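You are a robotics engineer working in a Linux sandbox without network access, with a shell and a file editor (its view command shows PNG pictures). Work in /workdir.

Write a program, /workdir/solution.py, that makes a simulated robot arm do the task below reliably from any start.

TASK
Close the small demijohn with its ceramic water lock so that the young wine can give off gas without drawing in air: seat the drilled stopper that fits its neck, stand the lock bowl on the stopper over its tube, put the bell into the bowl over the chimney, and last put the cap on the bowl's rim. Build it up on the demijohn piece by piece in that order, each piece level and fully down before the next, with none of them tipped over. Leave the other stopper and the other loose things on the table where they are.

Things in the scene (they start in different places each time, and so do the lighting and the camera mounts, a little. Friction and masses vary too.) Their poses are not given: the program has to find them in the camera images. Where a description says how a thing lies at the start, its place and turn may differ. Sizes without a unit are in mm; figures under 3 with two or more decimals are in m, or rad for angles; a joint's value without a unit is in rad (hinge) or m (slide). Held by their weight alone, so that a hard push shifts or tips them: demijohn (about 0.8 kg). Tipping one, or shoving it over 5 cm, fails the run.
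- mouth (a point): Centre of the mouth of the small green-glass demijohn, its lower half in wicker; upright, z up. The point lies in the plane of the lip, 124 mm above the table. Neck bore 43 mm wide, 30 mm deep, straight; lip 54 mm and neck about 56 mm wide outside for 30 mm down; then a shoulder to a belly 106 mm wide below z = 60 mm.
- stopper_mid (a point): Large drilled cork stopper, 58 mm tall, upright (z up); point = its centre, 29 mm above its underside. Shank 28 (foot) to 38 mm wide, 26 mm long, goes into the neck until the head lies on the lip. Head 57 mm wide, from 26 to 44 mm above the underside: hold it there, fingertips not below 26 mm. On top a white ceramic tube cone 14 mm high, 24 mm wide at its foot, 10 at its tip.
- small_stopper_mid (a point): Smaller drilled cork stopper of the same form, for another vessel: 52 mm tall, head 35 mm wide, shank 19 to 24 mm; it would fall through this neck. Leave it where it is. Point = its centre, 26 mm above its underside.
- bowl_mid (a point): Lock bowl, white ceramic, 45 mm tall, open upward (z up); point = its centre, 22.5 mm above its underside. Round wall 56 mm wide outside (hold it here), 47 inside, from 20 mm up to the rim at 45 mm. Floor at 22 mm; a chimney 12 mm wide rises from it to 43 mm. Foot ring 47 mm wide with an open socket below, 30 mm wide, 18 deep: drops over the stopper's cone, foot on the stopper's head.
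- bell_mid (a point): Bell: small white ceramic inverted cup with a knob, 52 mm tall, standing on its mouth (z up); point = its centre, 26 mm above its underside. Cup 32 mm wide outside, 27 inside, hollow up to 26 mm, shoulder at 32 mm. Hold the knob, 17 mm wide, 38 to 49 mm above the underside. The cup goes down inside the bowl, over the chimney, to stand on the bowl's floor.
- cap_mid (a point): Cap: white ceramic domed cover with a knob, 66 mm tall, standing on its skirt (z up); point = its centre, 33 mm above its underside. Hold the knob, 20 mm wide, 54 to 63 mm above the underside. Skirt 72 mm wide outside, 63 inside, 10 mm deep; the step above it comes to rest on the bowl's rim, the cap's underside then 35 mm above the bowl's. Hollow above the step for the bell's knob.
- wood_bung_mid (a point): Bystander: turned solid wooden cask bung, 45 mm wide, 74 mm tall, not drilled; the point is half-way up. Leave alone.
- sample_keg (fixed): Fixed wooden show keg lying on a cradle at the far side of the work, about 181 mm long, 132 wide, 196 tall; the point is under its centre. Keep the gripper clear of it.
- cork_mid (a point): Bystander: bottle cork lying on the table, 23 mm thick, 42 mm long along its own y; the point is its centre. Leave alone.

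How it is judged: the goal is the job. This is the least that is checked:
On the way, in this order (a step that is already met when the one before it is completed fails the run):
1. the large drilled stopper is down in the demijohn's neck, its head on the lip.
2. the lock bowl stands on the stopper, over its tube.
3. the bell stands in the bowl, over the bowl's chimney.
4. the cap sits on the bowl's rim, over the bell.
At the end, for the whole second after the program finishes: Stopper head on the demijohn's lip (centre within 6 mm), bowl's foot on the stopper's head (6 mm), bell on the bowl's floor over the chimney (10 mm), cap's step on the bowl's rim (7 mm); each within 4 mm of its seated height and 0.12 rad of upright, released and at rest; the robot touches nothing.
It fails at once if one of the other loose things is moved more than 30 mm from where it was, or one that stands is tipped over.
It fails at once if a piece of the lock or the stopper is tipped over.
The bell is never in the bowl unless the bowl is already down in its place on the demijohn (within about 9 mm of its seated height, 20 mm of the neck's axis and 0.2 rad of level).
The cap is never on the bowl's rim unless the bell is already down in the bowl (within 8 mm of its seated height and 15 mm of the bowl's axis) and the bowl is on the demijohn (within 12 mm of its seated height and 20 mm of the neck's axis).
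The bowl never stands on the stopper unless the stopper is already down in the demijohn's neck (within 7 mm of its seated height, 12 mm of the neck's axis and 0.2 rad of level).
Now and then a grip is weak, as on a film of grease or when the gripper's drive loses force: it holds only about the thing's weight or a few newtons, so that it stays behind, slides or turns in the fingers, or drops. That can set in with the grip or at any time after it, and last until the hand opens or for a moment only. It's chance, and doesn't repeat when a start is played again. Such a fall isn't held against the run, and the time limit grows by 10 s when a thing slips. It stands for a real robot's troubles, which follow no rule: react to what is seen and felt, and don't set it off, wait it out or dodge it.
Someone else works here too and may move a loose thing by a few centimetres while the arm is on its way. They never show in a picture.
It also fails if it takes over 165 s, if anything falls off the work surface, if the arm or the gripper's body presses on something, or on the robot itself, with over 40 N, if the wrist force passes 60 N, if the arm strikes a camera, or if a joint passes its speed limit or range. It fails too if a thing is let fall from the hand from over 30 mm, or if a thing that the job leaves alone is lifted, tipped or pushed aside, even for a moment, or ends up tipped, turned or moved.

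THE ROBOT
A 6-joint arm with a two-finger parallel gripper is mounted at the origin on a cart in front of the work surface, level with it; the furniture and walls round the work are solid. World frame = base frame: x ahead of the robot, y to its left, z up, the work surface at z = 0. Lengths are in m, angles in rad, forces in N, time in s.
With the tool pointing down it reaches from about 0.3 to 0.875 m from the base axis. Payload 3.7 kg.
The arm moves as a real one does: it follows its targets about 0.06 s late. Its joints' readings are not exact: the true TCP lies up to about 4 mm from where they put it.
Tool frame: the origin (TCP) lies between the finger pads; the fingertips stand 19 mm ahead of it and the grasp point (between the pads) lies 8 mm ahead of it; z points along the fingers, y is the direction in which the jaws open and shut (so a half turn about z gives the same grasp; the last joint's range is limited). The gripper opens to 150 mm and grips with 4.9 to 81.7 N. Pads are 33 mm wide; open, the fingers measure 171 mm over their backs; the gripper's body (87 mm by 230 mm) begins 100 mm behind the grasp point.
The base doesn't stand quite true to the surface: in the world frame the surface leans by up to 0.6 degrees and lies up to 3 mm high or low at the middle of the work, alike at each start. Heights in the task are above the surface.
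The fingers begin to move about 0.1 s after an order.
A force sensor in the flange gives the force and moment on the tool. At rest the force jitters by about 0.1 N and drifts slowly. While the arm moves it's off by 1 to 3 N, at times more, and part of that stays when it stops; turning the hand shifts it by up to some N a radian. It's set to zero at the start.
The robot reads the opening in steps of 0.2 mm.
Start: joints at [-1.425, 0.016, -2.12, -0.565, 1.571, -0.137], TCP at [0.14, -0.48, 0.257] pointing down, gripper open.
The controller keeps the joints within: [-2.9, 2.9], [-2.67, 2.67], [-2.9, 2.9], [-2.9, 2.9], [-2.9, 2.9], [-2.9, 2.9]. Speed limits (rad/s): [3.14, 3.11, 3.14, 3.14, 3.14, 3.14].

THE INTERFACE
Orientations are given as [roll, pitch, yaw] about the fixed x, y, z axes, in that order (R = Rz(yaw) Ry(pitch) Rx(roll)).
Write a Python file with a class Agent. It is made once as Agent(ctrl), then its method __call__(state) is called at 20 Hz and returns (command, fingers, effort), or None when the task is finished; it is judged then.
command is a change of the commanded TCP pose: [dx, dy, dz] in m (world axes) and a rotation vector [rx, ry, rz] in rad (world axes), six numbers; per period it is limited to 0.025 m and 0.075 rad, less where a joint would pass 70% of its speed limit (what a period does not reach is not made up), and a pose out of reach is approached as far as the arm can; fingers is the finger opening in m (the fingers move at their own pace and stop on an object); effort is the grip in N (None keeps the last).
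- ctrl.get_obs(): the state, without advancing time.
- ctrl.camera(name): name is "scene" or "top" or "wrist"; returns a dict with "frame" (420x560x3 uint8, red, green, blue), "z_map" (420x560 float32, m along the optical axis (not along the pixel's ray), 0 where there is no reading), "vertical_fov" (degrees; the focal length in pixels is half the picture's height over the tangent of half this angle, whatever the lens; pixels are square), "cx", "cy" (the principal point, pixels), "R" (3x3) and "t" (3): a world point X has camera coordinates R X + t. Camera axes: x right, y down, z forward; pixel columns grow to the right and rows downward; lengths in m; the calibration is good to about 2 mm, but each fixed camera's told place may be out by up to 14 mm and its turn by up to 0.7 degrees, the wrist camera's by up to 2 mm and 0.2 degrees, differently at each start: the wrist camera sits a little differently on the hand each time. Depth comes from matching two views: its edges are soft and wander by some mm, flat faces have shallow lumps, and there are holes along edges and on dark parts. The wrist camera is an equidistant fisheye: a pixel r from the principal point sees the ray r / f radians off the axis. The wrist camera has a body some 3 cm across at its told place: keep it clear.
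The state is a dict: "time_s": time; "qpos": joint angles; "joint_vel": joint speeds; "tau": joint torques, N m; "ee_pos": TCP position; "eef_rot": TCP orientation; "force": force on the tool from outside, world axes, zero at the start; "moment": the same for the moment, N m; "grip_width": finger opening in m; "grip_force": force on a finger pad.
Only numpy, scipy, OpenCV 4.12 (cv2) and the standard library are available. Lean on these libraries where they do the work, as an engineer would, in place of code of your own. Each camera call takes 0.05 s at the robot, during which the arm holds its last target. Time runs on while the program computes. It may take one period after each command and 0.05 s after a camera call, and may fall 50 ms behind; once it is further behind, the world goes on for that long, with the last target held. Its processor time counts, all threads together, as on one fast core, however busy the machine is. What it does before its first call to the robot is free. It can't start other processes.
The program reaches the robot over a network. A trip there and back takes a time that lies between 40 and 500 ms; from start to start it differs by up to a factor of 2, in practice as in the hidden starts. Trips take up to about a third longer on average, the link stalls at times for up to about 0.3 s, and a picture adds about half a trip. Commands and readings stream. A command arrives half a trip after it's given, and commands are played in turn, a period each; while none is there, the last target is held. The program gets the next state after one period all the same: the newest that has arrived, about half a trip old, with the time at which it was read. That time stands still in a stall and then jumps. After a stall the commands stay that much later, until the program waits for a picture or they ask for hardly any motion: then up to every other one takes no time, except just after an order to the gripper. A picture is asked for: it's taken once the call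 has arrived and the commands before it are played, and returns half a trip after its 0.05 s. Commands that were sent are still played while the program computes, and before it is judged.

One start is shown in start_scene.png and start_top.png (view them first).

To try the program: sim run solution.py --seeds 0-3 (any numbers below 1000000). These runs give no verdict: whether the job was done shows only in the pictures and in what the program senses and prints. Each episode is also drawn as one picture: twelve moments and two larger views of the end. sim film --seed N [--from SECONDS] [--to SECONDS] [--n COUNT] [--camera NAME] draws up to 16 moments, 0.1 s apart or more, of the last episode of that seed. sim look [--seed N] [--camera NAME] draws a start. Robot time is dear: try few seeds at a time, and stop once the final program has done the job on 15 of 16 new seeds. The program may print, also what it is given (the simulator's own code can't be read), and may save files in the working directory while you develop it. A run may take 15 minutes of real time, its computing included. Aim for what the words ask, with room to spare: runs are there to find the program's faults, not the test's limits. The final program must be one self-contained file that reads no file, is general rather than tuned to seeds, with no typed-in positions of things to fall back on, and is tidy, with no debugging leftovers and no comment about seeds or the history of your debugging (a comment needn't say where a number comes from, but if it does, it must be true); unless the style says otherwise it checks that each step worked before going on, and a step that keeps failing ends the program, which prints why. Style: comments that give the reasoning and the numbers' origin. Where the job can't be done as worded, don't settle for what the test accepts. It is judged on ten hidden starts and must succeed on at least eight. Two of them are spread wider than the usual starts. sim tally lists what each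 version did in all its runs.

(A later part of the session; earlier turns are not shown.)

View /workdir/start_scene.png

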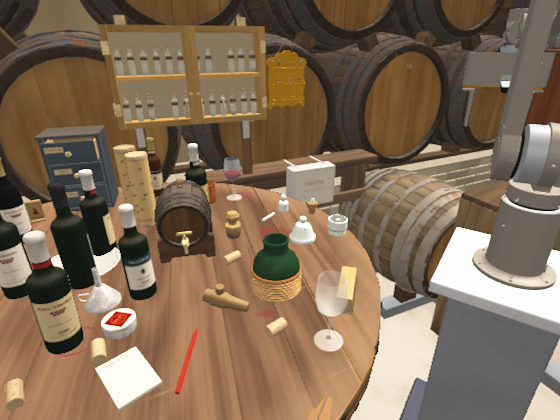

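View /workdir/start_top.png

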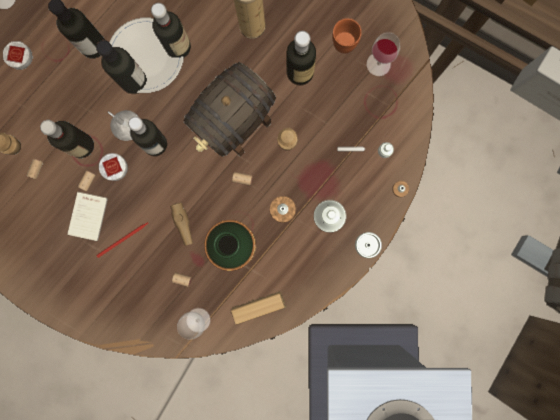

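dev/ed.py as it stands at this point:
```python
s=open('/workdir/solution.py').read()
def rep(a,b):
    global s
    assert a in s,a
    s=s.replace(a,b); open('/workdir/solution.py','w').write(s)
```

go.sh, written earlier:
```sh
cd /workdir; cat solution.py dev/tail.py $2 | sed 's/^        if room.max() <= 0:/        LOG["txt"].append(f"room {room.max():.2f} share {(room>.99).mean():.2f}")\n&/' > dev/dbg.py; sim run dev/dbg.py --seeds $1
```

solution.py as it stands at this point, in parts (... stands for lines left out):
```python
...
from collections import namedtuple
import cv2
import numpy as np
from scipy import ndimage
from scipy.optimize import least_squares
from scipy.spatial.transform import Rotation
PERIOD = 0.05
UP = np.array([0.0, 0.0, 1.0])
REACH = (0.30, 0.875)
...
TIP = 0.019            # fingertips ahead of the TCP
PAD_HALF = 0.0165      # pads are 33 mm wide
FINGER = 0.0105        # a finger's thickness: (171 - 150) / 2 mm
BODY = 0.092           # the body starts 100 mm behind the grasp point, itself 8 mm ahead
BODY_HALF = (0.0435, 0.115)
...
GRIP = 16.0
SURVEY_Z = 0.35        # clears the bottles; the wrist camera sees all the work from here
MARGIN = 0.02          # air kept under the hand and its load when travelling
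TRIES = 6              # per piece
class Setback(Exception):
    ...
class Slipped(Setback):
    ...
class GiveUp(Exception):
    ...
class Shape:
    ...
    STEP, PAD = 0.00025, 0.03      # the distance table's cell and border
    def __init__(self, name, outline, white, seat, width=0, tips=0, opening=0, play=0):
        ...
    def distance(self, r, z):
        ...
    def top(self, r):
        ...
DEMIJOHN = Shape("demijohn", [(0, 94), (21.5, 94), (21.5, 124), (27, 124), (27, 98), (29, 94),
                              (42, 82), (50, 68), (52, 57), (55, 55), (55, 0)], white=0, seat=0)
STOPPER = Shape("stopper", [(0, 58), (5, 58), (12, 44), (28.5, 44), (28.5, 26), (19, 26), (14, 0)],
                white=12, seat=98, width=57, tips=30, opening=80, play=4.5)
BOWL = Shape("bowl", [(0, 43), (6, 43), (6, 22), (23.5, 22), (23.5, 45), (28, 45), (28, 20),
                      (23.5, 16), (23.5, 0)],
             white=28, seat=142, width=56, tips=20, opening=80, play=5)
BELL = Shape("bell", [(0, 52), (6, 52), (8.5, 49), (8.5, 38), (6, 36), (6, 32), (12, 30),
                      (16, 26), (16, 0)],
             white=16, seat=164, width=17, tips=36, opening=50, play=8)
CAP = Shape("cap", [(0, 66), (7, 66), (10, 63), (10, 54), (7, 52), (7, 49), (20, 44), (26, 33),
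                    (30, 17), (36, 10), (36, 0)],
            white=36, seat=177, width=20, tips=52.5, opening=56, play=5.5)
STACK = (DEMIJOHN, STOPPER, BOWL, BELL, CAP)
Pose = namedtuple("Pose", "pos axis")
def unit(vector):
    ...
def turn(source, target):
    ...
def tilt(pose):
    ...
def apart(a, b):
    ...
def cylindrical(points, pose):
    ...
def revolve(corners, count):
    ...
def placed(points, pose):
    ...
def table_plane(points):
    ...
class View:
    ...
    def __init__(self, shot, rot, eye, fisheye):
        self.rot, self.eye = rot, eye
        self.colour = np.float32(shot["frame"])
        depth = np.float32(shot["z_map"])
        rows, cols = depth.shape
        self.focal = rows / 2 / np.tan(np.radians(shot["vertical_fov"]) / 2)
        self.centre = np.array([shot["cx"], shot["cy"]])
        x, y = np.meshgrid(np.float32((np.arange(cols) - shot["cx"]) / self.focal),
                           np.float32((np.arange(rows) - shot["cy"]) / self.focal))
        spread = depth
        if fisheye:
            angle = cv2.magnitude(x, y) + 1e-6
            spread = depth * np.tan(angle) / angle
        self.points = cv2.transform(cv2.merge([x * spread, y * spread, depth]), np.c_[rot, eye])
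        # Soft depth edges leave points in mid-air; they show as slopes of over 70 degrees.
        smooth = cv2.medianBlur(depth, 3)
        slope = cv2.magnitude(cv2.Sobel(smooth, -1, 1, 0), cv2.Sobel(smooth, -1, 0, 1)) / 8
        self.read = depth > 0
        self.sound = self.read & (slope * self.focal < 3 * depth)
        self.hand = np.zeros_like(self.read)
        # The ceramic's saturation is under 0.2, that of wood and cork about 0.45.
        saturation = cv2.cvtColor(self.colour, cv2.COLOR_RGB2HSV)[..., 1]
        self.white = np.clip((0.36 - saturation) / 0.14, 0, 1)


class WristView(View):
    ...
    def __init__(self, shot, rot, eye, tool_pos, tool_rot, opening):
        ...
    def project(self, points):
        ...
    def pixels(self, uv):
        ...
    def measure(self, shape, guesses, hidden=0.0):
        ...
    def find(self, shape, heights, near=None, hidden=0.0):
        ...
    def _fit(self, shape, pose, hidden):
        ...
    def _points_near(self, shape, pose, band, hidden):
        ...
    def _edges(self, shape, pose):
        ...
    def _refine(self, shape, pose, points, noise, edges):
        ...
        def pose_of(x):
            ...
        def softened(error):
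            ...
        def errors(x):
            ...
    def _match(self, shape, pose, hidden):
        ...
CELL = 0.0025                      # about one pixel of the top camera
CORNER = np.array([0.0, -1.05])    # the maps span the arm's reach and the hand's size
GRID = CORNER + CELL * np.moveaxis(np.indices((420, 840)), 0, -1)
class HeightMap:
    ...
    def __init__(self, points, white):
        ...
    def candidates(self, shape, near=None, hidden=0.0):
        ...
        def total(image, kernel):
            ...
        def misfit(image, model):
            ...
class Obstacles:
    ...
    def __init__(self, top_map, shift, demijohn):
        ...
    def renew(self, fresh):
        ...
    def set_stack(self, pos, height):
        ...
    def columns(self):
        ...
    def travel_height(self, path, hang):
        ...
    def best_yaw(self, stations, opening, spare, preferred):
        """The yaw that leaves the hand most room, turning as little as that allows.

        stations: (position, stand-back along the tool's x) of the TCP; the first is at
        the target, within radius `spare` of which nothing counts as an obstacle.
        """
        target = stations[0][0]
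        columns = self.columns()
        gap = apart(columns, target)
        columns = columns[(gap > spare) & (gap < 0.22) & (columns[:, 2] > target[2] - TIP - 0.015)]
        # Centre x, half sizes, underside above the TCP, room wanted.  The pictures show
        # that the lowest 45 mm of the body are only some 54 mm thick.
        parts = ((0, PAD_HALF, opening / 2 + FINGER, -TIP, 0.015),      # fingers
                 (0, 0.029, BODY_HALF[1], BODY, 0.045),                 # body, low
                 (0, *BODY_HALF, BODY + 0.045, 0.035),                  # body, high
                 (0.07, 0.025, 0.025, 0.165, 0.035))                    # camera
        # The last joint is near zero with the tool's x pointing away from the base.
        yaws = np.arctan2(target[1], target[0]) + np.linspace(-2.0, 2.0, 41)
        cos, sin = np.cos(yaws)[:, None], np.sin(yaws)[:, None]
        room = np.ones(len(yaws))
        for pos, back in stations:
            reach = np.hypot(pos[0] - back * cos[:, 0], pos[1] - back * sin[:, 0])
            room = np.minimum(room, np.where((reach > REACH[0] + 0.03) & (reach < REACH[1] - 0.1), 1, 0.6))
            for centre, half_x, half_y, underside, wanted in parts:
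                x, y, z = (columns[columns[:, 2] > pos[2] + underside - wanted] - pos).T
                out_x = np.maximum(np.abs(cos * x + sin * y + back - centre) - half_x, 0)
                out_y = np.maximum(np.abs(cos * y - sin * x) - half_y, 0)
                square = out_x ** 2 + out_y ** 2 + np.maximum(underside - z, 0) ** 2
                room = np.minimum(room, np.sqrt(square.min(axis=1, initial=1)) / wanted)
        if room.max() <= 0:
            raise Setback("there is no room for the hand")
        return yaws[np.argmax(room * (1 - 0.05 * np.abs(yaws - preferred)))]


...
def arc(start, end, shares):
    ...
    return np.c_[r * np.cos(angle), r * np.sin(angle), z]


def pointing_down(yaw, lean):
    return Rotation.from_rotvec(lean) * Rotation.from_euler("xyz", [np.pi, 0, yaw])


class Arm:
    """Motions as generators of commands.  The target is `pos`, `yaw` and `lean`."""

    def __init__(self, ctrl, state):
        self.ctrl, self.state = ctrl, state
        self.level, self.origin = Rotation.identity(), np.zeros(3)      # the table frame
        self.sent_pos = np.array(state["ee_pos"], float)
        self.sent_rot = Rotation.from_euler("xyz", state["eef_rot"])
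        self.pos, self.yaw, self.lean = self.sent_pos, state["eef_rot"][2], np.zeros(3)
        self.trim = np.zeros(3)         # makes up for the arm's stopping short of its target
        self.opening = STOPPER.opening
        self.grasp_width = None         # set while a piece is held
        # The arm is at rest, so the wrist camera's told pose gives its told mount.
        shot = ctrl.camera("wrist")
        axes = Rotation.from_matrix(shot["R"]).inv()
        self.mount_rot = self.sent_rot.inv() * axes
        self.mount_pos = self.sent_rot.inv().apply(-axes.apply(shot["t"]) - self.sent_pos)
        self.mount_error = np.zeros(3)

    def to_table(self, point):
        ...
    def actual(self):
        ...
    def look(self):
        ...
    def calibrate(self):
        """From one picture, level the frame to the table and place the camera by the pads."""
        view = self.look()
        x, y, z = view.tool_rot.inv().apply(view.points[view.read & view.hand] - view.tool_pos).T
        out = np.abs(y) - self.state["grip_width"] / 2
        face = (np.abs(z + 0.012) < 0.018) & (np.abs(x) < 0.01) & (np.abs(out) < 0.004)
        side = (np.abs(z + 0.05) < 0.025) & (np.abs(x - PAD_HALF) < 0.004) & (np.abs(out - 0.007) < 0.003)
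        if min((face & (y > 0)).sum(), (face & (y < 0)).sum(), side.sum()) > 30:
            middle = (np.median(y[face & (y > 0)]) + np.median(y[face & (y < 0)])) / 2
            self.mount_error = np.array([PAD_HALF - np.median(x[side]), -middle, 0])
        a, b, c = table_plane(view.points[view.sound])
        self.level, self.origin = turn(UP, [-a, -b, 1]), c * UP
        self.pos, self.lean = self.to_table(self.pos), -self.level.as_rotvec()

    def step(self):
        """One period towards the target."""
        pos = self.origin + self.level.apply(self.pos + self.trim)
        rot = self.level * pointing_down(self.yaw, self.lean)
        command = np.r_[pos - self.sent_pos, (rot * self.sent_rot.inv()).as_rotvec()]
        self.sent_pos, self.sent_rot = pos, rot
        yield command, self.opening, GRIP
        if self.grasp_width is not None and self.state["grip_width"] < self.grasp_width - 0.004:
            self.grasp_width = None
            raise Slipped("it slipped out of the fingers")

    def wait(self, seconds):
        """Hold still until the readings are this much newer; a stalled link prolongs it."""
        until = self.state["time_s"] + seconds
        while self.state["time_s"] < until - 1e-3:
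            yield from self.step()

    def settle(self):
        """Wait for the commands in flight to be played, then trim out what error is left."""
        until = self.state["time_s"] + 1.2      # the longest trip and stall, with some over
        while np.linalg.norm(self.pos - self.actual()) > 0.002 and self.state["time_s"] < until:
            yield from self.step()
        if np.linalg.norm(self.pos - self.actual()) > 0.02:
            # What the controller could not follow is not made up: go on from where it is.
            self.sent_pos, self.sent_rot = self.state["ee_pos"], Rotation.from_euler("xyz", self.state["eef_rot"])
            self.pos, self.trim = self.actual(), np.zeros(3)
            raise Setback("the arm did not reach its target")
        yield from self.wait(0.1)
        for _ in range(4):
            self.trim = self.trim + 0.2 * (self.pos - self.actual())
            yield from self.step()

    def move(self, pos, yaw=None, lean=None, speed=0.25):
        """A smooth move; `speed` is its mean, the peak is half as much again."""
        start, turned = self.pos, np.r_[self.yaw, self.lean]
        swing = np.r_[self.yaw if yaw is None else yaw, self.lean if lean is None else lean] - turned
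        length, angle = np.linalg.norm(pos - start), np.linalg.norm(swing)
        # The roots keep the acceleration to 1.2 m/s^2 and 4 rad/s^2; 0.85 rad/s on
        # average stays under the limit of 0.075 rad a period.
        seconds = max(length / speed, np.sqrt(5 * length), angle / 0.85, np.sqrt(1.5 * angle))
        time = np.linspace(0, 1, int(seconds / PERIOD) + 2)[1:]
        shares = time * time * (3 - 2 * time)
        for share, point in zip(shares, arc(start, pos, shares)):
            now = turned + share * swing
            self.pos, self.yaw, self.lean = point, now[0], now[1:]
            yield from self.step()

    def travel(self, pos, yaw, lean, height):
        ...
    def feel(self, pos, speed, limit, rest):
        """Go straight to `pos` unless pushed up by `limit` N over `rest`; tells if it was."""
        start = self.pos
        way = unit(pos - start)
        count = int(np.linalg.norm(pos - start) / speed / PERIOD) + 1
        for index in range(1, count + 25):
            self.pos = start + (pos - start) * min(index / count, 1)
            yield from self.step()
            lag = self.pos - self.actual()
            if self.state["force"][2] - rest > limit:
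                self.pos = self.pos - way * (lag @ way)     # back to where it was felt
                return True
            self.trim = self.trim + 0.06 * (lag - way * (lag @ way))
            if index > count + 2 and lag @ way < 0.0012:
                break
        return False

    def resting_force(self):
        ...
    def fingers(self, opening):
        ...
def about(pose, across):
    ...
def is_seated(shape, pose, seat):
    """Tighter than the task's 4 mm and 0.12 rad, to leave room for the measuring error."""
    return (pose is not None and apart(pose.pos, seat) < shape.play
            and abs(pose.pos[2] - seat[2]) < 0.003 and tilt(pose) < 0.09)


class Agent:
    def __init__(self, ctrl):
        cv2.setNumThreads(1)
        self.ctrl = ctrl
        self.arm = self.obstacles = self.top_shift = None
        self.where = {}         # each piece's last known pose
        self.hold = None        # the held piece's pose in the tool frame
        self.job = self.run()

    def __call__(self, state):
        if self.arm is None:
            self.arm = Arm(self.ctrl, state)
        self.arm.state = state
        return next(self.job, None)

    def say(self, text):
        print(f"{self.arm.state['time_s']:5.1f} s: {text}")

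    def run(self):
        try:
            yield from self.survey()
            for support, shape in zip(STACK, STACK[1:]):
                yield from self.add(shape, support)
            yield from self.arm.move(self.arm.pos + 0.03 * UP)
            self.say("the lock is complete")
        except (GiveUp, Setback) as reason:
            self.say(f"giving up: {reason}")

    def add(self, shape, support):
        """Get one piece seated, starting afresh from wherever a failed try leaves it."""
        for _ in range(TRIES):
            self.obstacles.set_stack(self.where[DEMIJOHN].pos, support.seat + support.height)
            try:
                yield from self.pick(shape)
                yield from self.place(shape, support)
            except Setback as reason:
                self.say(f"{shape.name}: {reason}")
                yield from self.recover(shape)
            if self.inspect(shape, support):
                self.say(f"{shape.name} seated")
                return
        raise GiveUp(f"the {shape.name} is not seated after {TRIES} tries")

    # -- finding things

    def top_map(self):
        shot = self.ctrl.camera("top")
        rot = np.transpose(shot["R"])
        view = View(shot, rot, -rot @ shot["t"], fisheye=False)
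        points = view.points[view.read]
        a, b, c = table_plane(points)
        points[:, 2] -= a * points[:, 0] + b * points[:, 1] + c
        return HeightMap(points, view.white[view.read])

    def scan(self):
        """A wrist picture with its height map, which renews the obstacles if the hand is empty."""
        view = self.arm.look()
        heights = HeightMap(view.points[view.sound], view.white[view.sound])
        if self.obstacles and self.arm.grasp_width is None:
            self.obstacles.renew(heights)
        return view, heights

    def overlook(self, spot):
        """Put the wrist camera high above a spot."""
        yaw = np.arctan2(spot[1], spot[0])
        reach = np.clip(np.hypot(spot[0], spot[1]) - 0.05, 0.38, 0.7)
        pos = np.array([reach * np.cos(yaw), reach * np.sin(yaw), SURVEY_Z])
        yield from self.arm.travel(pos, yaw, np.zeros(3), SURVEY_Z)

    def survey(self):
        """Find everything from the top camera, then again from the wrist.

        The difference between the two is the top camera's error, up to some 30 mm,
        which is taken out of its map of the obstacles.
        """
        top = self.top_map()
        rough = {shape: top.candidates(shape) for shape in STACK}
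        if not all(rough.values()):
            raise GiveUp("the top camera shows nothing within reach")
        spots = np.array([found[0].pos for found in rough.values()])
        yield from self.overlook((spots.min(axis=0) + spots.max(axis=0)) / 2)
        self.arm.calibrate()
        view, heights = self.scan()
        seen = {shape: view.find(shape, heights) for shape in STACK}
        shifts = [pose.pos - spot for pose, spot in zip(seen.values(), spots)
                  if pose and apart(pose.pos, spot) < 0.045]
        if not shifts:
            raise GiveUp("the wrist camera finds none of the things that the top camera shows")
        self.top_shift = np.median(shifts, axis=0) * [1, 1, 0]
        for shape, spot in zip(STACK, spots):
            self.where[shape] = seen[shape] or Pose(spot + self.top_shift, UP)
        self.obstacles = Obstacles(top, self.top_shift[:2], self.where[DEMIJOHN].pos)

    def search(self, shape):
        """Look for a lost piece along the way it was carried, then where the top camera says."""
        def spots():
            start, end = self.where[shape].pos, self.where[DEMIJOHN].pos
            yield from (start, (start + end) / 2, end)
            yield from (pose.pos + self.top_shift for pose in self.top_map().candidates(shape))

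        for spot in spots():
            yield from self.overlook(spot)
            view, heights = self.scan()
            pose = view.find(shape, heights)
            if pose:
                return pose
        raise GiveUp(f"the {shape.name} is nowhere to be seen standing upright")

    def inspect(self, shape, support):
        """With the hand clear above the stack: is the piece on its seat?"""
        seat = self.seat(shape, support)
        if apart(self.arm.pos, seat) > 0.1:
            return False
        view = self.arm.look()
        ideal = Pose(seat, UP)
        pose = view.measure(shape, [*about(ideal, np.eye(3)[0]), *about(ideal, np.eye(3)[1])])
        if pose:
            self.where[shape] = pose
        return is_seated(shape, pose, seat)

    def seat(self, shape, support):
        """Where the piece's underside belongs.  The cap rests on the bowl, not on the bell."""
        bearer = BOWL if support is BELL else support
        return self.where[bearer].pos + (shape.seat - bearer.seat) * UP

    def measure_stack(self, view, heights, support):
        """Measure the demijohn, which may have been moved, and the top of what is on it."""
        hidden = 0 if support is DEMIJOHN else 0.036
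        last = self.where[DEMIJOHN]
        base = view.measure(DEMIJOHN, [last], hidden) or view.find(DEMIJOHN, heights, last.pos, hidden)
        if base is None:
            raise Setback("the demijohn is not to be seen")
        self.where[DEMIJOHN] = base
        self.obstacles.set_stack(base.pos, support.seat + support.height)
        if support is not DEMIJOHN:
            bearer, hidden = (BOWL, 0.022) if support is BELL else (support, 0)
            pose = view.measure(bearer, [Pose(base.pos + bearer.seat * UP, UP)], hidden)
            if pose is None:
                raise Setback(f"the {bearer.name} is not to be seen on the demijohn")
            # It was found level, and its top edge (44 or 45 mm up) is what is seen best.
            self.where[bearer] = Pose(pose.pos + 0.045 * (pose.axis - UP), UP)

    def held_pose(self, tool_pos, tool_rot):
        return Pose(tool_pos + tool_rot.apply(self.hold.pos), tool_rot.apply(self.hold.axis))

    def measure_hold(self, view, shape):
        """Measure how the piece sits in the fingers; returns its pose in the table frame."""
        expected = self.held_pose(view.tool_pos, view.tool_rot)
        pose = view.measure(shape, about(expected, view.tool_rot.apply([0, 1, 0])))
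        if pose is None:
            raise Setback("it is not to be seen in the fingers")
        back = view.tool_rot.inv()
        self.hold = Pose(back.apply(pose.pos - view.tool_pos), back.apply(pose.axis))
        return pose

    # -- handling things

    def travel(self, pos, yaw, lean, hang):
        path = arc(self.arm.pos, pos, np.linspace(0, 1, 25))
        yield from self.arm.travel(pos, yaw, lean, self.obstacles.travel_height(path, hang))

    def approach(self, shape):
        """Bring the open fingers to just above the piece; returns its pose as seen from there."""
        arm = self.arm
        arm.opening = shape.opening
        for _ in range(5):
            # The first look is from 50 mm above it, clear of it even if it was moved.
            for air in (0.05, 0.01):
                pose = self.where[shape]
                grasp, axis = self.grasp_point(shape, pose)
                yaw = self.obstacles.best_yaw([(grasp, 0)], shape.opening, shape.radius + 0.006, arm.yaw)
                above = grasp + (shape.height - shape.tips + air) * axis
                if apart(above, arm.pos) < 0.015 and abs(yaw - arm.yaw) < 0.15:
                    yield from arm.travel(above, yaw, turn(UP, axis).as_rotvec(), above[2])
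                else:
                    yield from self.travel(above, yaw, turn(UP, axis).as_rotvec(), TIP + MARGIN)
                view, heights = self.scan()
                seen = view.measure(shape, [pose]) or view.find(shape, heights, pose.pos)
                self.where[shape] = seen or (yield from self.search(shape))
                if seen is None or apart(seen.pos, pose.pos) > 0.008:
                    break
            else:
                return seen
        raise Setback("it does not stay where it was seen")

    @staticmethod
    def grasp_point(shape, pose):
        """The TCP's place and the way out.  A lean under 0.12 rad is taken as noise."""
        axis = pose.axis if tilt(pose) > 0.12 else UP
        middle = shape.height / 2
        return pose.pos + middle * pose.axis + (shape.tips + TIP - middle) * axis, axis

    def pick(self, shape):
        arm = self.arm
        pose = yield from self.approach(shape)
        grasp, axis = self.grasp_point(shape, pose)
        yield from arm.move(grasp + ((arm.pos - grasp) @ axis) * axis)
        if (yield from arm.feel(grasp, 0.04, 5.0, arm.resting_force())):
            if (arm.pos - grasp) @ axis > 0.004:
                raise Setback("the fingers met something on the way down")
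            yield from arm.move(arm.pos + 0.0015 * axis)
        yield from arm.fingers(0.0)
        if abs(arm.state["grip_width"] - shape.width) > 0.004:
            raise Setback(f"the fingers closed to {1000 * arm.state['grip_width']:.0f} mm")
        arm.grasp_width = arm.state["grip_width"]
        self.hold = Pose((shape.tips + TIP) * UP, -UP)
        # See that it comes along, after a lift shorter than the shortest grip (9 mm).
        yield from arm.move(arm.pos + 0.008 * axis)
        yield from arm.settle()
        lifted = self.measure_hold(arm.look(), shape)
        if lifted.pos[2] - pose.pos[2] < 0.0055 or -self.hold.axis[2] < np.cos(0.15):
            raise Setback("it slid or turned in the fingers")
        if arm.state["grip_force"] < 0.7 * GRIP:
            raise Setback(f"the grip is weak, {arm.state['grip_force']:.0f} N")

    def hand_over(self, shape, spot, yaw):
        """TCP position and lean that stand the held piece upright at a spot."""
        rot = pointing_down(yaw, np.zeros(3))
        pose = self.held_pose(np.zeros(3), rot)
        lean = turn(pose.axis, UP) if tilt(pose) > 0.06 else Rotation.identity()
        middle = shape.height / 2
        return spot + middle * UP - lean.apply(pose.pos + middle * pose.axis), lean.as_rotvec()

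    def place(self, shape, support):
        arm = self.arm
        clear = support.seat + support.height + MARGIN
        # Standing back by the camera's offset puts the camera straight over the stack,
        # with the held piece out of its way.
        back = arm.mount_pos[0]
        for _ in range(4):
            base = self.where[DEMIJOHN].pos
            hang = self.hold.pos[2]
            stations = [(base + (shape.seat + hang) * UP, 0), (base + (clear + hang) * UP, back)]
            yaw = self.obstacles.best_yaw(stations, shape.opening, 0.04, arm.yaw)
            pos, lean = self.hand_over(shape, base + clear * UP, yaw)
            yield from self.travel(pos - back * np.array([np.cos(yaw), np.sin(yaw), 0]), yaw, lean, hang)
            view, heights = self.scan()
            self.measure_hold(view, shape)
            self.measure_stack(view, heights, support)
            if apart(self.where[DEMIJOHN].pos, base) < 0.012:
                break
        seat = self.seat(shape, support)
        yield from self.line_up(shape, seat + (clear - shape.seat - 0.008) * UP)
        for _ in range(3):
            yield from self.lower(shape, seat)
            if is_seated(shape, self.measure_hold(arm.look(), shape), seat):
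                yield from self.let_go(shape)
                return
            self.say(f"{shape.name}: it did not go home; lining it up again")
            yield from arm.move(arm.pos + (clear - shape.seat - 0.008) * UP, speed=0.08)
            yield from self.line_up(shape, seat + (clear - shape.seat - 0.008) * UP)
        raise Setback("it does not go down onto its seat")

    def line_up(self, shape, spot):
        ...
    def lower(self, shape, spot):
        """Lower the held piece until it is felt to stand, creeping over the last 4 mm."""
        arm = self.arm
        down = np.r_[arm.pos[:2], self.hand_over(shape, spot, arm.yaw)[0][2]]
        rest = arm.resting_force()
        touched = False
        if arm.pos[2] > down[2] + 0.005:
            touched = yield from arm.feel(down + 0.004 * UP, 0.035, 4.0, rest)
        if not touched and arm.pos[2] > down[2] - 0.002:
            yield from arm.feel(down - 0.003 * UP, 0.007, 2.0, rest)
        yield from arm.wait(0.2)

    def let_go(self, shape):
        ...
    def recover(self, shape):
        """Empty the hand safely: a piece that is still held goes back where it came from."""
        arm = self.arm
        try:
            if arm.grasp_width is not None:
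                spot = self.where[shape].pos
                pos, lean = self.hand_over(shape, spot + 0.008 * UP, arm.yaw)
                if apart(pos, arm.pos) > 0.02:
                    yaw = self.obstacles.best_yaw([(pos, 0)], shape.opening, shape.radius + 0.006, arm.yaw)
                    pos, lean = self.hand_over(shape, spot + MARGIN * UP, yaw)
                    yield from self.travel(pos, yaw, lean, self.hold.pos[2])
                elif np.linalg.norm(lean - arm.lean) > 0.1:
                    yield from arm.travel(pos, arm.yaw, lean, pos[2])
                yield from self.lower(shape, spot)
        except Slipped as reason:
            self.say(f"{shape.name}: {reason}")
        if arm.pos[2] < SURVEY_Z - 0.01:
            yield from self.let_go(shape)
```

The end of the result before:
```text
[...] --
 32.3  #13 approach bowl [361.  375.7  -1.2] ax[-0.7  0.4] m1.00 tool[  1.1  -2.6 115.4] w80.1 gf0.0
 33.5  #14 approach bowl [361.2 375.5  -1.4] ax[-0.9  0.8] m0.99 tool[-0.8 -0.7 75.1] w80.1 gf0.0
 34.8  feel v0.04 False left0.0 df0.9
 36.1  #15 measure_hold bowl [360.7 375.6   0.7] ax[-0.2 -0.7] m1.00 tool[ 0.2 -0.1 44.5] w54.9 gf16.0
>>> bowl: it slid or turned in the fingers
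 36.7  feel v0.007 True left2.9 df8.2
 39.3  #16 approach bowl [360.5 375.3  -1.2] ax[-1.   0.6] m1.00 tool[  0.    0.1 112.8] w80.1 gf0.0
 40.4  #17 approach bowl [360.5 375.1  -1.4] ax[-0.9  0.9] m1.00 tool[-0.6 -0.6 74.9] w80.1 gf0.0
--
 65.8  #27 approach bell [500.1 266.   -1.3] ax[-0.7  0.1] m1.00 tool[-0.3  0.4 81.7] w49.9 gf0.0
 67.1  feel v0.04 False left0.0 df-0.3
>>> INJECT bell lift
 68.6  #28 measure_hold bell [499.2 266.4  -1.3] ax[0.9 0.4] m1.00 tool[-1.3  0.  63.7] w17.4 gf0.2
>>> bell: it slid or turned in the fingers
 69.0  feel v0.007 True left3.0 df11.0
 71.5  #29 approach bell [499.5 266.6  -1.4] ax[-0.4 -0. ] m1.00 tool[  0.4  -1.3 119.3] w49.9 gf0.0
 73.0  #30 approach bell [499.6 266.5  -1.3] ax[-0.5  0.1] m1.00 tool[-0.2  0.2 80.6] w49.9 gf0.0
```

```bash
cd /workdir; python3 - <<'E'
import numpy as np
np.set_printoptions(precision=2,suppress=True,linewidth=200)
for f,t0,t1 in(('019',10.5,14.2),('020',14.5,15.8),('018',15.2,17.9)):
    a=np.load(f'dev/log/{f}.npy');a=a[(a[:,0]>t0)&(a[:,0]<t1)];print(np.c_[a[:,0],a[:,3]*1e3,(a[:,4:7]-a[:,1:4])*1e3,a[:,9],a[:,10]*1e3][::1 if f=='019' else 2])
E
```

```text
[[ 10.65 121.42   0.86   0.22   6.53  -0.32  80.07]
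 [ 10.69 116.1    0.83   0.21  11.81  -0.17  80.07]
 [ 10.73 109.79   0.84   0.18  18.12  -0.48  80.07]
 [ 10.8  103.15   1.11   0.19  24.68   0.26  80.07]
 [ 10.85  96.84   1.98   0.31  29.69   1.97  80.07]
 [ 10.89  91.51   2.42   0.41  31.77   1.96  80.07]
 [ 10.95  87.84   2.07   0.36  27.68   0.56  80.07]
 [ 11.    86.47   1.2    0.24  20.73  -0.92  80.07]
 [ 11.05  86.47   0.29   0.11  12.5   -0.66  80.07]
 [ 11.09  86.47  -0.3    0.02   6.53   0.03  80.07]
 [ 11.15  86.47  -0.82  -0.07   0.46  -1.36  80.07]
 [ 11.2   86.47  -1.01  -0.11  -2.01  -0.39  80.07]
 [ 11.25  86.47  -0.75  -0.06  -1.99   1.17  80.07]
 [ 11.3   86.47  -0.51  -0.01  -1.43   0.75  80.07]
 [ 11.34  86.47  -0.3    0.03  -0.83   0.25  80.07]
 [ 11.38  86.47  -0.12   0.07  -0.33   0.15  80.07]
 [ 11.44  86.47   0.12  -0.06   0.7    0.15  80.07]
 [ 11.71  84.56   0.86   0.11   4.3    0.02  80.07]
 [ 11.76  82.66   0.83   0.1    6.19  -0.31  80.07]
 [ 11.82  80.75   0.79   0.08   8.07  -0.43  80.07]
 [ 11.86  78.85   0.93   0.13  10.09   0.51  80.07]
 [ 11.91  76.94   1.1    0.14  11.41  -0.15  80.07]
 [ 11.96  75.04   1.64   0.23  12.26  -0.05  80.07]
 [ 12.01  73.13   1.8    0.23  12.19   0.69  80.07]
 [ 12.07  71.23   1.44   0.2   11.14   0.4   80.07]
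 [ 12.11  69.32   1.08   0.19  10.87   0.58  80.07]
 [ 12.17  67.42   0.69   0.17   9.99  -0.21  80.07]
 [ 12.21  65.51   0.5    0.14  10.08  -0.14  80.07]
 [ 12.27  63.61   0.36   0.13   9.66   0.27  80.07]
 [ 12.3   61.7    0.3    0.13  10.31   0.03  80.07]
 [ 12.36  59.8    0.24   0.12  10.19   0.24  80.07]
 [ 12.41  57.89   0.3    0.11  10.4    0.45  80.07]
 [ 12.46  55.99   0.31   0.11  10.45   0.69  80.07]
 [ 12.52  54.08   0.28   0.1   10.11   0.09  80.07]
 [ 12.56  52.18   0.22   0.1   10.33  -0.08  80.07]
 [ 12.61  50.27   0.18   0.08  10.3   -0.25  80.07]
 [ 12.67  48.37   0.15   0.08   9.95  -0.31  80.07]
 [ 12.72  48.37   0.13   0.07   8.06  -0.    80.07]
 [ 12.77  48.37   0.11   0.09   6.14  -0.17  80.07]
 [ 12.79  48.37   0.12   0.07   5.2    0.01  80.07]
 [ 12.87  48.37   0.03   0.04   2.37   0.15  80.07]
 [ 12.92  48.37  -0.33  -0.03   1.14  -0.33  80.07]
 [ 12.96  48.37  -0.41  -0.03   0.99   0.57  80.07]
 [ 13.01  48.37  -0.36  -0.03   1.02   0.61  80.07]
 [ 13.07  48.37  -0.34  -0.04   1.03   0.53  80.07]
 [ 13.11  48.37  -0.34  -0.03   1.03   1.    80.07]
 [ 13.17  48.37  -0.34  -0.04   1.04   0.55  77.03]
 [ 13.21  48.37  -0.34  -0.02   1.05   0.71  71.61]
 [ 13.26  48.37  -0.33  -0.03   1.12   0.83  63.58]
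 [ 13.32  48.37  -0.21  -0.03   1.38   0.17  56.2 ]
 [ 13.36  48.37  -0.18   0.02   1.5    0.26  56.2 ]
 [ 13.36  48.37  -0.18   0.02   1.5    0.26  56.2 ]
 [ 13.47  48.37  -0.15   0.04   1.66  -0.11  56.2 ]
 [ 13.51  48.37  -0.11   0.03   1.73  -0.14  56.2 ]
 [ 13.57  48.37  -0.1    0.03   1.79  -0.24  56.2 ]
 [ 13.62  49.2   -0.09   0.04   1.02  -0.13  56.2 ]
 [ 13.65  51.18  -0.08   0.03  -0.96  -0.31  56.2 ]
 [ 13.72  53.55  -0.07   0.03  -3.26  -0.26  56.2 ]
 [ 13.77  55.53  -0.07   0.03  -5.24  -0.13  56.2 ]
 [ 13.81  56.37  -0.04   0.06  -5.93  -0.45  56.2 ]
 [ 13.87  56.37   0.03   0.07  -4.89  -1.17  56.2 ]
 [ 13.92  56.37  -0.15   0.06  -3.13  -0.85  56.85]
 [ 13.97  56.37   0.08   0.11  -0.41  -0.71  58.37]
 [ 14.01  56.37   0.5    0.21   1.88  -0.07  58.81]
 [ 14.06  56.37   1.02   0.34   3.73   0.59  59.02]
 [ 14.11  56.37   1.1    0.35   4.09   0.05  59.24]
 [ 14.17  56.37   0.96   0.32   3.97  -0.02  59.24]]
[[ 14.54 185.02  -3.5  -13.37   0.06  -1.24  56.42]
 [ 14.63 185.02  -0.11  -2.83  -1.14  -1.23  56.42]
 [ 14.73 185.02   0.6    0.5   -1.73  -1.39  56.42]
 [ 14.79 185.02   0.34   0.22  -1.83  -0.86  56.42]
 [ 14.94 185.02  -0.07  -0.16  -1.31  -1.15  56.42]
 [ 15.28 181.62  -0.51  -0.78   3.41  -1.38  56.42]
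 [ 15.3  178.21  -0.5   -0.8    6.82  -1.69  56.42]
 [ 15.3  174.81  -0.5   -0.8   10.22  -1.69  56.42]
 [ 15.57 171.41   0.04  -0.48  12.97  -1.45  56.42]
 [ 15.68 168.01   0.29  -0.34  15.84   0.1   56.42]
 [ 15.78 164.6    0.25  -0.4   15.15  -1.23  56.42]]
[[ 15.22 185.16   1.11   0.13   0.14  -0.22  56.2 ]
 [ 15.32 185.16   0.66  -0.04  -0.54  -0.72  56.2 ]
 [ 15.43 185.16   0.05  -0.12  -0.66  -0.54  56.2 ]
 [ 15.73 181.77  -0.44  -0.16   3.56  -0.61  56.2 ]
 [ 15.83 178.38  -0.48  -0.18   6.9   -0.28  56.2 ]
 [ 15.93 174.98  -0.12  -0.14   8.4   -0.12  56.2 ]
 [ 16.02 171.59  -0.44  -0.22   7.81  -0.5   56.2 ]
 [ 16.13 168.2   -0.51  -0.28   6.87   0.2   56.2 ]
 [ 16.23 164.81  -0.36  -0.27   7.1   -0.19  56.2 ]
 [ 16.33 161.42  -0.18  -0.28   6.85  -0.06  56.2 ]
 [ 16.43 158.02  -0.08  -0.31   7.15   0.31  56.2 ]
 [ 16.53 154.63  -0.06  -0.19   6.86  -0.09  56.2 ]
 [ 16.63 151.24  -0.08  -0.04   6.86  -0.11  56.2 ]
 [ 16.73 151.24  -0.11   0.05   3.68   0.16  56.2 ]
 [ 16.82 150.91  -0.06   0.13   1.09  -0.13  56.2 ]
 [ 16.92 150.24  -0.6    0.06   0.16  -0.07  56.2 ]
 [ 17.03 149.57  -0.29   0.09   1.09  -0.05  56.2 ]
 [ 17.13 148.91   0.3    0.18   2.06  -0.29  56.2 ]
 [ 17.23 148.24   0.36   0.18   2.08  -0.62  56.2 ]
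 [ 17.33 147.57   0.16   0.15   1.8   -0.5   56.2 ]
 [ 17.43 146.91   0.05   0.12   1.71  -0.33  56.2 ]
 [ 17.53 146.24  -0.04   0.1    1.58  -0.37  56.2 ]
 [ 17.63 147.24   0.03   0.11   0.     5.57  56.2 ]
 [ 17.73 147.24   0.44   0.16  -0.06   7.26  56.2 ]
 [ 17.82 147.24   0.59   0.18  -0.01   3.04  56.2 ]]
```

```bash
cd /workdir; PYTHONPATH=dev python3 - <<'E'
import ed
from ed import rep
s=ed.s
rep(s[s.index("    def settle(self):"):s.index("    def move(self")],'''    def settle(self):
        """Wait until the arm is at rest on its target.

        It overshoots by some 2 mm and creeps back by itself.  Only an error that outlasts
        the longest trip and stall is a piece of motion that the controller left out; then
        the commands are counted afresh from where the arm really is.
        """
        start = unsettled = self.state["time_s"]
        while self.state["time_s"] < start + 1.5:
            yield from self.step()
            error = np.linalg.norm(self.pos - self.actual())
            if error > 0.0008:
                unsettled = self.state["time_s"]
            elif self.state["time_s"] > max(unsettled + 0.13, start + 0.3):
                return
        self.sent_pos, self.sent_rot = tool_pose(self.state)
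        if error > 0.01:
            self.pos = self.actual()
            raise Setback("the arm did not reach its target")
        yield from self.wait(0.5)

''')
rep('''        self.sent_pos = np.array(state["ee_pos"], float)
        self.sent_rot = Rotation.from_euler("xyz", state["eef_rot"])
''','''        self.sent_pos, self.sent_rot = tool_pose(state)                 # the sum of the commands
''')
rep('''class Arm:''','''def tool_pose(state):
    return np.array(state["ee_pos"], float), Rotation.from_euler("xyz", state["eef_rot"])


class Arm:''')
rep("        self.trim = np.zeros(3)         # makes up for the arm's stopping short of its target\n","")
rep("self.pos + self.trim","self.pos")
rep("""            lag = self.pos - self.actual()
""","""            lag = (self.pos - self.actual()) @ way
""")
rep("way * (lag @ way)     # back","way * lag     # back")
rep("            self.trim = self.trim + 0.06 * (lag - way * (lag @ way))\n","")
rep("lag @ way < 0.0012","lag < 0.001")
rep("range(1, count + 25):","range(1, count + 25):      # the extra periods let the readings catch up")
rep("""0.035, 4.0, rest)""","""0.025, 4.0, rest)""")
rep('''"""Lower the held piece until it is felt to stand, creeping over the last 4 mm."""''','''"""Lower the held piece until it is felt to stand.

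        In motion the sensor is off by up to 3 N, so a knock on the way takes 4 N.  A touch
        is felt some 0.3 s late; creeping the last 4 mm at 7 mm/s keeps the overrun to 2 mm.
        """''')
rep("""        # The ceramic's saturation is under 0.2, that of wood and cork about 0.45.""","""        # The ceramic's saturation is under 0.2, that of wood and cork mostly over 0.3.""")
rep("""        side = (np.abs(z + 0.05) < 0.025) & (np.abs(x - PAD_HALF) < 0.004) & (np.abs(out - 0.007) < 0.003)
""","""        side = ((np.abs(z + 0.05) < 0.025) & (np.abs(x - PAD_HALF) < 0.004)
                & (np.abs(out - 0.007) < 0.003))
""")
rep("""        out = np.abs(y) - self""","""        # The pads' faces lie evenly about y = 0, the fingers' near sides at x = PAD_HALF.
        out = np.abs(y) - self""")
rep("""            room = np.minimum(room, np.where((reach > REACH[0] + 0.03) & (reach < REACH[1] - 0.1), 1, 0.6))
""","""            strained = (reach < REACH[0] + 0.03) | (reach > REACH[1] - 0.1)
            room[strained] = np.minimum(room[strained], 0.6)    # allowed, but not first choice
""")
rep("""        lean = turn(pose.axis, UP) if tilt(pose) > 0.06""","""        # A lean under 0.06 rad is within the measuring error, and harmless.
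        lean = turn(pose.axis, UP) if tilt(pose) > 0.06""")
rep("""    def pick(self, shape):
""","""    def pick(self, shape):
        \"\"\"Take the piece by its grip and see that it holds.\"\"\"
""")
rep("""    def place(self, shape, support):
""","""    def place(self, shape, support):
        \"\"\"Carry the piece to the stack, and let go only once it is seen on its seat.\"\"\"
""")
rep("""            yield from arm.move(arm.pos + 0.0015 * axis)""","""            yield from arm.move(arm.pos + 0.0015 * axis)    # off the shoulder under a knob""")
rep("""                yaw = self.obstacles.best_yaw([(grasp, 0)], shape.opening, shape.radius + 0.006, arm.yaw)""","""                yaw = self.grasp_yaw(shape, grasp)""")
rep("""self.obstacles.best_yaw([(pos, 0)], shape.opening, shape.radius + 0.006, arm.yaw)""","self.grasp_yaw(shape, pos)")
rep("""    @staticmethod
    def grasp_point""","""    def grasp_yaw(self, shape, pos):
        return self.obstacles.best_yaw([(pos, 0)], shape.opening, shape.radius + 0.006, self.arm.yaw)

    @staticmethod
    def grasp_point""")
E
awk 'length>104' solution.py; sed -n '/^class Agent/,$p' solution.py; sh dev/go.sh 15; grep -E "room|feel|inspect" dev/log/021.txt | cut -c1-90
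```

```text
            yield from self.travel(pos - back * np.array([np.cos(yaw), np.sin(yaw), 0]), yaw, lean, hang)
class Agent:
    def __init__(self, ctrl):
        cv2.setNumThreads(1)
        self.ctrl = ctrl
        self.arm = self.obstacles = self.top_shift = None
        self.where = {}         # each piece's last known pose
        self.hold = None        # the held piece's pose in the tool frame
        self.job = self.run()

    def __call__(self, state):
        if self.arm is None:
            self.arm = Arm(self.ctrl, state)
        self.arm.state = state
        return next(self.job, None)

    def say(self, text):
        print(f"{self.arm.state['time_s']:5.1f} s: {text}")

    def run(self):
        try:
            yield from self.survey()
            for support, shape in zip(STACK, STACK[1:]):
                yield from self.add(shape, support)
            yield from self.arm.move(self.arm.pos + 0.03 * UP)
            self.say("the lock is complete")
        except (GiveUp, Setback) as reason:
            self.say(f"giving up: {reason}")

    def add(self, shape, support):
        """Get one piece seated, starting afresh from wherever a failed try leaves it."""
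        for _ in range(TRIES):
            self.obstacles.set_stack(self.where[DEMIJOHN].pos, support.seat + support.height)
            try:
                yield from self.pick(shape)
                yield from self.place(shape, support)
            except Setback as reason:
                self.say(f"{shape.name}: {reason}")
                yield from self.recover(shape)
            if self.inspect(shape, support):
                self.say(f"{shape.name} seated")
                return
        raise GiveUp(f"the {shape.name} is not seated after {TRIES} tries")

    # -- finding things

    def top_map(self):
        shot = self.ctrl.camera("top")
        rot = np.transpose(shot["R"])
        view = View(shot, rot, -rot @ shot["t"], fisheye=False)
        points = view.points[view.read]
        a, b, c = table_plane(points)
        points[:, 2] -= a * points[:, 0] + b * points[:, 1] + c
        return HeightMap(points, view.white[view.read])

    def scan(self):
        """A wrist picture with its height map, which renews the obstacles if the hand is empty."""
        view = self.arm.look()
        heights = HeightMap(view.points[view.sound], view.white[view.sound])
        if self.obstacles and self.arm.grasp_width is None:
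            self.obstacles.renew(heights)
        return view, heights

    def overlook(self, spot):
        """Put the wrist camera high above a spot."""
        yaw = np.arctan2(spot[1], spot[0])
        reach = np.clip(np.hypot(spot[0], spot[1]) - 0.05, 0.38, 0.7)
        pos = np.array([reach * np.cos(yaw), reach * np.sin(yaw), SURVEY_Z])
        yield from self.arm.travel(pos, yaw, np.zeros(3), SURVEY_Z)

    def survey(self):
        """Find everything from the top camera, then again from the wrist.

        The difference between the two is the top camera's error, up to some 30 mm,
        which is taken out of its map of the obstacles.
        """
        top = self.top_map()
        rough = {shape: top.candidates(shape) for shape in STACK}
        if not all(rough.values()):
            raise GiveUp("the top camera shows nothing within reach")
        spots = np.array([found[0].pos for found in rough.values()])
        yield from self.overlook((spots.min(axis=0) + spots.max(axis=0)) / 2)
        self.arm.calibrate()
        view, heights = self.scan()
        seen = {shape: view.find(shape, heights) for shape in STACK}
        shifts = [pose.pos - spot for pose, spot in zip(seen.values(), spots)
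                  if pose and apart(pose.pos, spot) < 0.045]
        if not shifts:
            raise GiveUp("the wrist camera finds none of the things that the top camera shows")
        self.top_shift = np.median(shifts, axis=0) * [1, 1, 0]
        for shape, spot in zip(STACK, spots):
            self.where[shape] = seen[shape] or Pose(spot + self.top_shift, UP)
        self.obstacles = Obstacles(top, self.top_shift[:2], self.where[DEMIJOHN].pos)

    def search(self, shape):
        """Look for a lost piece along the way it was carried, then where the top camera says."""
        def spots():
            start, end = self.where[shape].pos, self.where[DEMIJOHN].pos
            yield from (start, (start + end) / 2, end)
            yield from (pose.pos + self.top_shift for pose in self.top_map().candidates(shape))

        for spot in spots():
            yield from self.overlook(spot)
            view, heights = self.scan()
            pose = view.find(shape, heights)
            if pose:
                return pose
        raise GiveUp(f"the {shape.name} is nowhere to be seen standing upright")

    def inspect(self, shape, support):
        """With the hand clear above the stack: is the piece on its seat?"""
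        seat = self.seat(shape, support)
        if apart(self.arm.pos, seat) > 0.1:
            return False
        view = self.arm.look()
        ideal = Pose(seat, UP)
        pose = view.measure(shape, [*about(ideal, np.eye(3)[0]), *about(ideal, np.eye(3)[1])])
        if pose:
            self.where[shape] = pose
        return is_seated(shape, pose, seat)

    def seat(self, shape, support):
        """Where the piece's underside belongs.  The cap rests on the bowl, not on the bell."""
        bearer = BOWL if support is BELL else support
        return self.where[bearer].pos + (shape.seat - bearer.seat) * UP

    def measure_stack(self, view, heights, support):
        """Measure the demijohn, which may have been moved, and the top of what is on it."""
        hidden = 0 if support is DEMIJOHN else 0.036
        last = self.where[DEMIJOHN]
        base = view.measure(DEMIJOHN, [last], hidden) or view.find(DEMIJOHN, heights, last.pos, hidden)
        if base is None:
            raise Setback("the demijohn is not to be seen")
        self.where[DEMIJOHN] = base
        self.obstacles.set_stack(base.pos, support.seat + support.height)
        if support is not DEMIJOHN:
            bearer, hidden = (BOWL, 0.022) if support is BELL else (support, 0)
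            pose = view.measure(bearer, [Pose(base.pos + bearer.seat * UP, UP)], hidden)
            if pose is None:
                raise Setback(f"the {bearer.name} is not to be seen on the demijohn")
            # It was found level, and its top edge (44 or 45 mm up) is what is seen best.
            self.where[bearer] = Pose(pose.pos + 0.045 * (pose.axis - UP), UP)

    def held_pose(self, tool_pos, tool_rot):
        return Pose(tool_pos + tool_rot.apply(self.hold.pos), tool_rot.apply(self.hold.axis))

    def measure_hold(self, view, shape):
        """Measure how the piece sits in the fingers; returns its pose in the table frame."""
        expected = self.held_pose(view.tool_pos, view.tool_rot)
        pose = view.measure(shape, about(expected, view.tool_rot.apply([0, 1, 0])))
        if pose is None:
            raise Setback("it is not to be seen in the fingers")
        back = view.tool_rot.inv()
        self.hold = Pose(back.apply(pose.pos - view.tool_pos), back.apply(pose.axis))
        return pose

    # -- handling things

    def travel(self, pos, yaw, lean, hang):
        path = arc(self.arm.pos, pos, np.linspace(0, 1, 25))
        yield from self.arm.travel(pos, yaw, lean, self.obstacles.travel_height(path, hang))

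    def approach(self, shape):
        """Bring the open fingers to just above the piece; returns its pose as seen from there."""
        arm = self.arm
        arm.opening = shape.opening
        for _ in range(5):
            # The first look is from 50 mm above it, clear of it even if it was moved.
            for air in (0.05, 0.01):
                pose = self.where[shape]
                grasp, axis = self.grasp_point(shape, pose)
                yaw = self.grasp_yaw(shape, grasp)
                above = grasp + (shape.height - shape.tips + air) * axis
                if apart(above, arm.pos) < 0.015 and abs(yaw - arm.yaw) < 0.15:
                    yield from arm.travel(above, yaw, turn(UP, axis).as_rotvec(), above[2])
                else:
                    yield from self.travel(above, yaw, turn(UP, axis).as_rotvec(), TIP + MARGIN)
                view, heights = self.scan()
                seen = view.measure(shape, [pose]) or view.find(shape, heights, pose.pos)
                self.where[shape] = seen or (yield from self.search(shape))
                if seen is None or apart(seen.pos, pose.pos) > 0.008:
                    break
            else:
                return seen
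        raise Setback("it does not stay where it was seen")

    def grasp_yaw(self, shape, pos):
        return self.obstacles.best_yaw([(pos, 0)], shape.opening, shape.radius + 0.006, self.arm.yaw)

    @staticmethod
    def grasp_point(shape, pose):
        """The TCP's place and the way out.  A lean under 0.12 rad is taken as noise."""
        axis = pose.axis if tilt(pose) > 0.12 else UP
        middle = shape.height / 2
        return pose.pos + middle * pose.axis + (shape.tips + TIP - middle) * axis, axis

    def pick(self, shape):
        """Take the piece by its grip and see that it holds."""
        arm = self.arm
        pose = yield from self.approach(shape)
        grasp, axis = self.grasp_point(shape, pose)
        yield from arm.move(grasp + ((arm.pos - grasp) @ axis) * axis)
        if (yield from arm.feel(grasp, 0.04, 5.0, arm.resting_force())):
            if (arm.pos - grasp) @ axis > 0.004:
                raise Setback("the fingers met something on the way down")
            yield from arm.move(arm.pos + 0.0015 * axis)    # off the shoulder under a knob
        yield from arm.fingers(0.0)
        if abs(arm.state["grip_width"] - shape.width) > 0.004:
            raise Setback(f"the fingers closed to {1000 * arm.state['grip_width']:.0f} mm")
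        arm.grasp_width = arm.state["grip_width"]
        self.hold = Pose((shape.tips + TIP) * UP, -UP)
        # See that it comes along, after a lift shorter than the shortest grip (9 mm).
        yield from arm.move(arm.pos + 0.008 * axis)
        yield from arm.settle()
        lifted = self.measure_hold(arm.look(), shape)
        if lifted.pos[2] - pose.pos[2] < 0.0055 or -self.hold.axis[2] < np.cos(0.15):
            raise Setback("it slid or turned in the fingers")
        if arm.state["grip_force"] < 0.7 * GRIP:
            raise Setback(f"the grip is weak, {arm.state['grip_force']:.0f} N")

    def hand_over(self, shape, spot, yaw):
        """TCP position and lean that stand the held piece upright at a spot."""
        rot = pointing_down(yaw, np.zeros(3))
        pose = self.held_pose(np.zeros(3), rot)
        # A lean under 0.06 rad is within the measuring error, and harmless.
        lean = turn(pose.axis, UP) if tilt(pose) > 0.06 else Rotation.identity()
        middle = shape.height / 2
        return spot + middle * UP - lean.apply(pose.pos + middle * pose.axis), lean.as_rotvec()

    def place(self, shape, support):
        """Carry the piece to the stack, and let go only once it is seen on its seat."""
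        arm = self.arm
        clear = support.seat + support.height + MARGIN
        # Standing back by the camera's offset puts the camera straight over the stack,
        # with the held piece out of its way.
        back = arm.mount_pos[0]
        for _ in range(4):
            base = self.where[DEMIJOHN].pos
            hang = self.hold.pos[2]
            stations = [(base + (shape.seat + hang) * UP, 0), (base + (clear + hang) * UP, back)]
            yaw = self.obstacles.best_yaw(stations, shape.opening, 0.04, arm.yaw)
            pos, lean = self.hand_over(shape, base + clear * UP, yaw)
            yield from self.travel(pos - back * np.array([np.cos(yaw), np.sin(yaw), 0]), yaw, lean, hang)
            view, heights = self.scan()
            self.measure_hold(view, shape)
            self.measure_stack(view, heights, support)
            if apart(self.where[DEMIJOHN].pos, base) < 0.012:
                break
        seat = self.seat(shape, support)
        yield from self.line_up(shape, seat + (clear - shape.seat - 0.008) * UP)
        for _ in range(3):
            yield from self.lower(shape, seat)
            if is_seated(shape, self.measure_hold(arm.look(), shape), seat):
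                yield from self.let_go(shape)
                return
            self.say(f"{shape.name}: it did not go home; lining it up again")
            yield from arm.move(arm.pos + (clear - shape.seat - 0.008) * UP, speed=0.08)
            yield from self.line_up(shape, seat + (clear - shape.seat - 0.008) * UP)
        raise Setback("it does not go down onto its seat")

    def line_up(self, shape, spot):
        """Hold the piece upright at a spot, following any shift it makes in the fingers."""
        arm = self.arm
        pos, lean = self.hand_over(shape, spot, arm.yaw)
        for _ in range(3):
            yield from arm.move(pos, lean=lean)
            yield from arm.settle()
            self.measure_hold(arm.look(), shape)
            pos, lean = self.hand_over(shape, spot, arm.yaw)
            if apart(pos, arm.pos) < 0.001 and np.linalg.norm(lean - arm.lean) < 0.04:
                break

    def lower(self, shape, spot):
        """Lower the held piece until it is felt to stand.

        In motion the sensor is off by up to 3 N, so a knock on the way takes 4 N.  A touch
        is felt some 0.3 s late; creeping the last 4 mm at 7 mm/s keeps the overrun to 2 mm.
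        """
        arm = self.arm
        down = np.r_[arm.pos[:2], self.hand_over(shape, spot, arm.yaw)[0][2]]
        rest = arm.resting_force()
        touched = False
        if arm.pos[2] > down[2] + 0.005:
            touched = yield from arm.feel(down + 0.004 * UP, 0.025, 4.0, rest)
        if not touched and arm.pos[2] > down[2] - 0.002:
            yield from arm.feel(down - 0.003 * UP, 0.007, 2.0, rest)
        yield from arm.wait(0.2)

    def let_go(self, shape):
        """Open, and draw the fingers back along themselves until they are clear."""
        arm = self.arm
        yield from arm.fingers(shape.opening)
        out = Rotation.from_rotvec(arm.lean).apply(UP)
        yield from arm.move(arm.pos + (shape.height - shape.tips + MARGIN) * out)
        yield from arm.settle()

    def recover(self, shape):
        """Empty the hand safely: a piece that is still held goes back where it came from."""
        arm = self.arm
        try:
            if arm.grasp_width is not None:
                spot = self.where[shape].pos
                pos, lean = self.hand_over(shape, spot + 0.008 * UP, arm.yaw)
                if apart(pos, arm.pos) > 0.02:
                    yaw = self.grasp_yaw(shape, pos)
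                    pos, lean = self.hand_over(shape, spot + MARGIN * UP, yaw)
                    yield from self.travel(pos, yaw, lean, self.hold.pos[2])
                elif np.linalg.norm(lean - arm.lean) > 0.1:
                    yield from arm.travel(pos, arm.yaw, lean, pos[2])
                yield from self.lower(shape, spot)
        except Slipped as reason:
            self.say(f"{shape.name}: {reason}")
        if arm.pos[2] < SURVEY_Z - 0.01:
            yield from self.let_go(shape)
seed 15: ran (67.76 s, 0.64 s of it while the program computed)
  peaks (forces smoothed over 0.04 s; joint_speed as a share of its limit): {'wrist_N': 12.08, 'joint_speed': 0.39}
  printed:
    dev/log/021
     21.3 s: stopper seated
     36.2 s: bowl seated
     50.5 s: bell seated
     65.9 s: cap seated
     66.4 s: the lock is complete
    mount [0.4 1.4 0. ]
seed 15 drawn, picture: /workdir/pics/film_27_15.png
1 run
room 1.00 share 0.39
room 1.00 share 0.39
 11.5  feel v0.04 False left0.0 df-0.8
room 1.00 share 1.00
 18.7  feel v0.025 False left0.0 df-0.0
 19.4  feel v0.007 True left3.3 df8.0
 21.3  #9 inspect stopper [450.8  95.7  98.3] ax[ 0.4 -0.6] m1.00 tool[  1.4  -0.6 101.1] 
room 0.59 share 0.00
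room 0.50 share 0.00
 26.5  feel v0.04 False left0.0 df1.0
room 1.00 share 1.00
 33.6  feel v0.025 False left0.0 df0.5
 34.3  feel v0.007 True left3.0 df7.9
 36.2  #16 inspect bowl [451.3  94.9 142. ] ax[-0.3  0.5] m0.99 tool[ 0.4  0.4 82.4] w80.1
room 1.00 share 0.20
room 1.00 share 0.20
 41.0  feel v0.04 False left0.0 df-1.2
room 1.00 share 1.00
 48.2  feel v0.025 False left0.0 df0.3
 48.8  feel v0.007 True left3.3 df4.2
 50.5  #23 inspect bell [452.4  94.3 164.3] ax[-0.4  0. ] m1.00 tool[-0.7  0.3 89.7] w49.9
room 1.00 share 0.56
room 1.00 share 0.54
 55.6  feel v0.04 False left0.0 df-0.7
room 1.00 share 1.00
 63.7  feel v0.025 False left0.0 df0.4
 64.2  feel v0.007 True left4.4 df3.8
 65.9  #30 inspect cap [450.6  94.7 177.3] ax[0.5 0.6] m1.00 tool[  0.    0.2 103.6] w56.0
```

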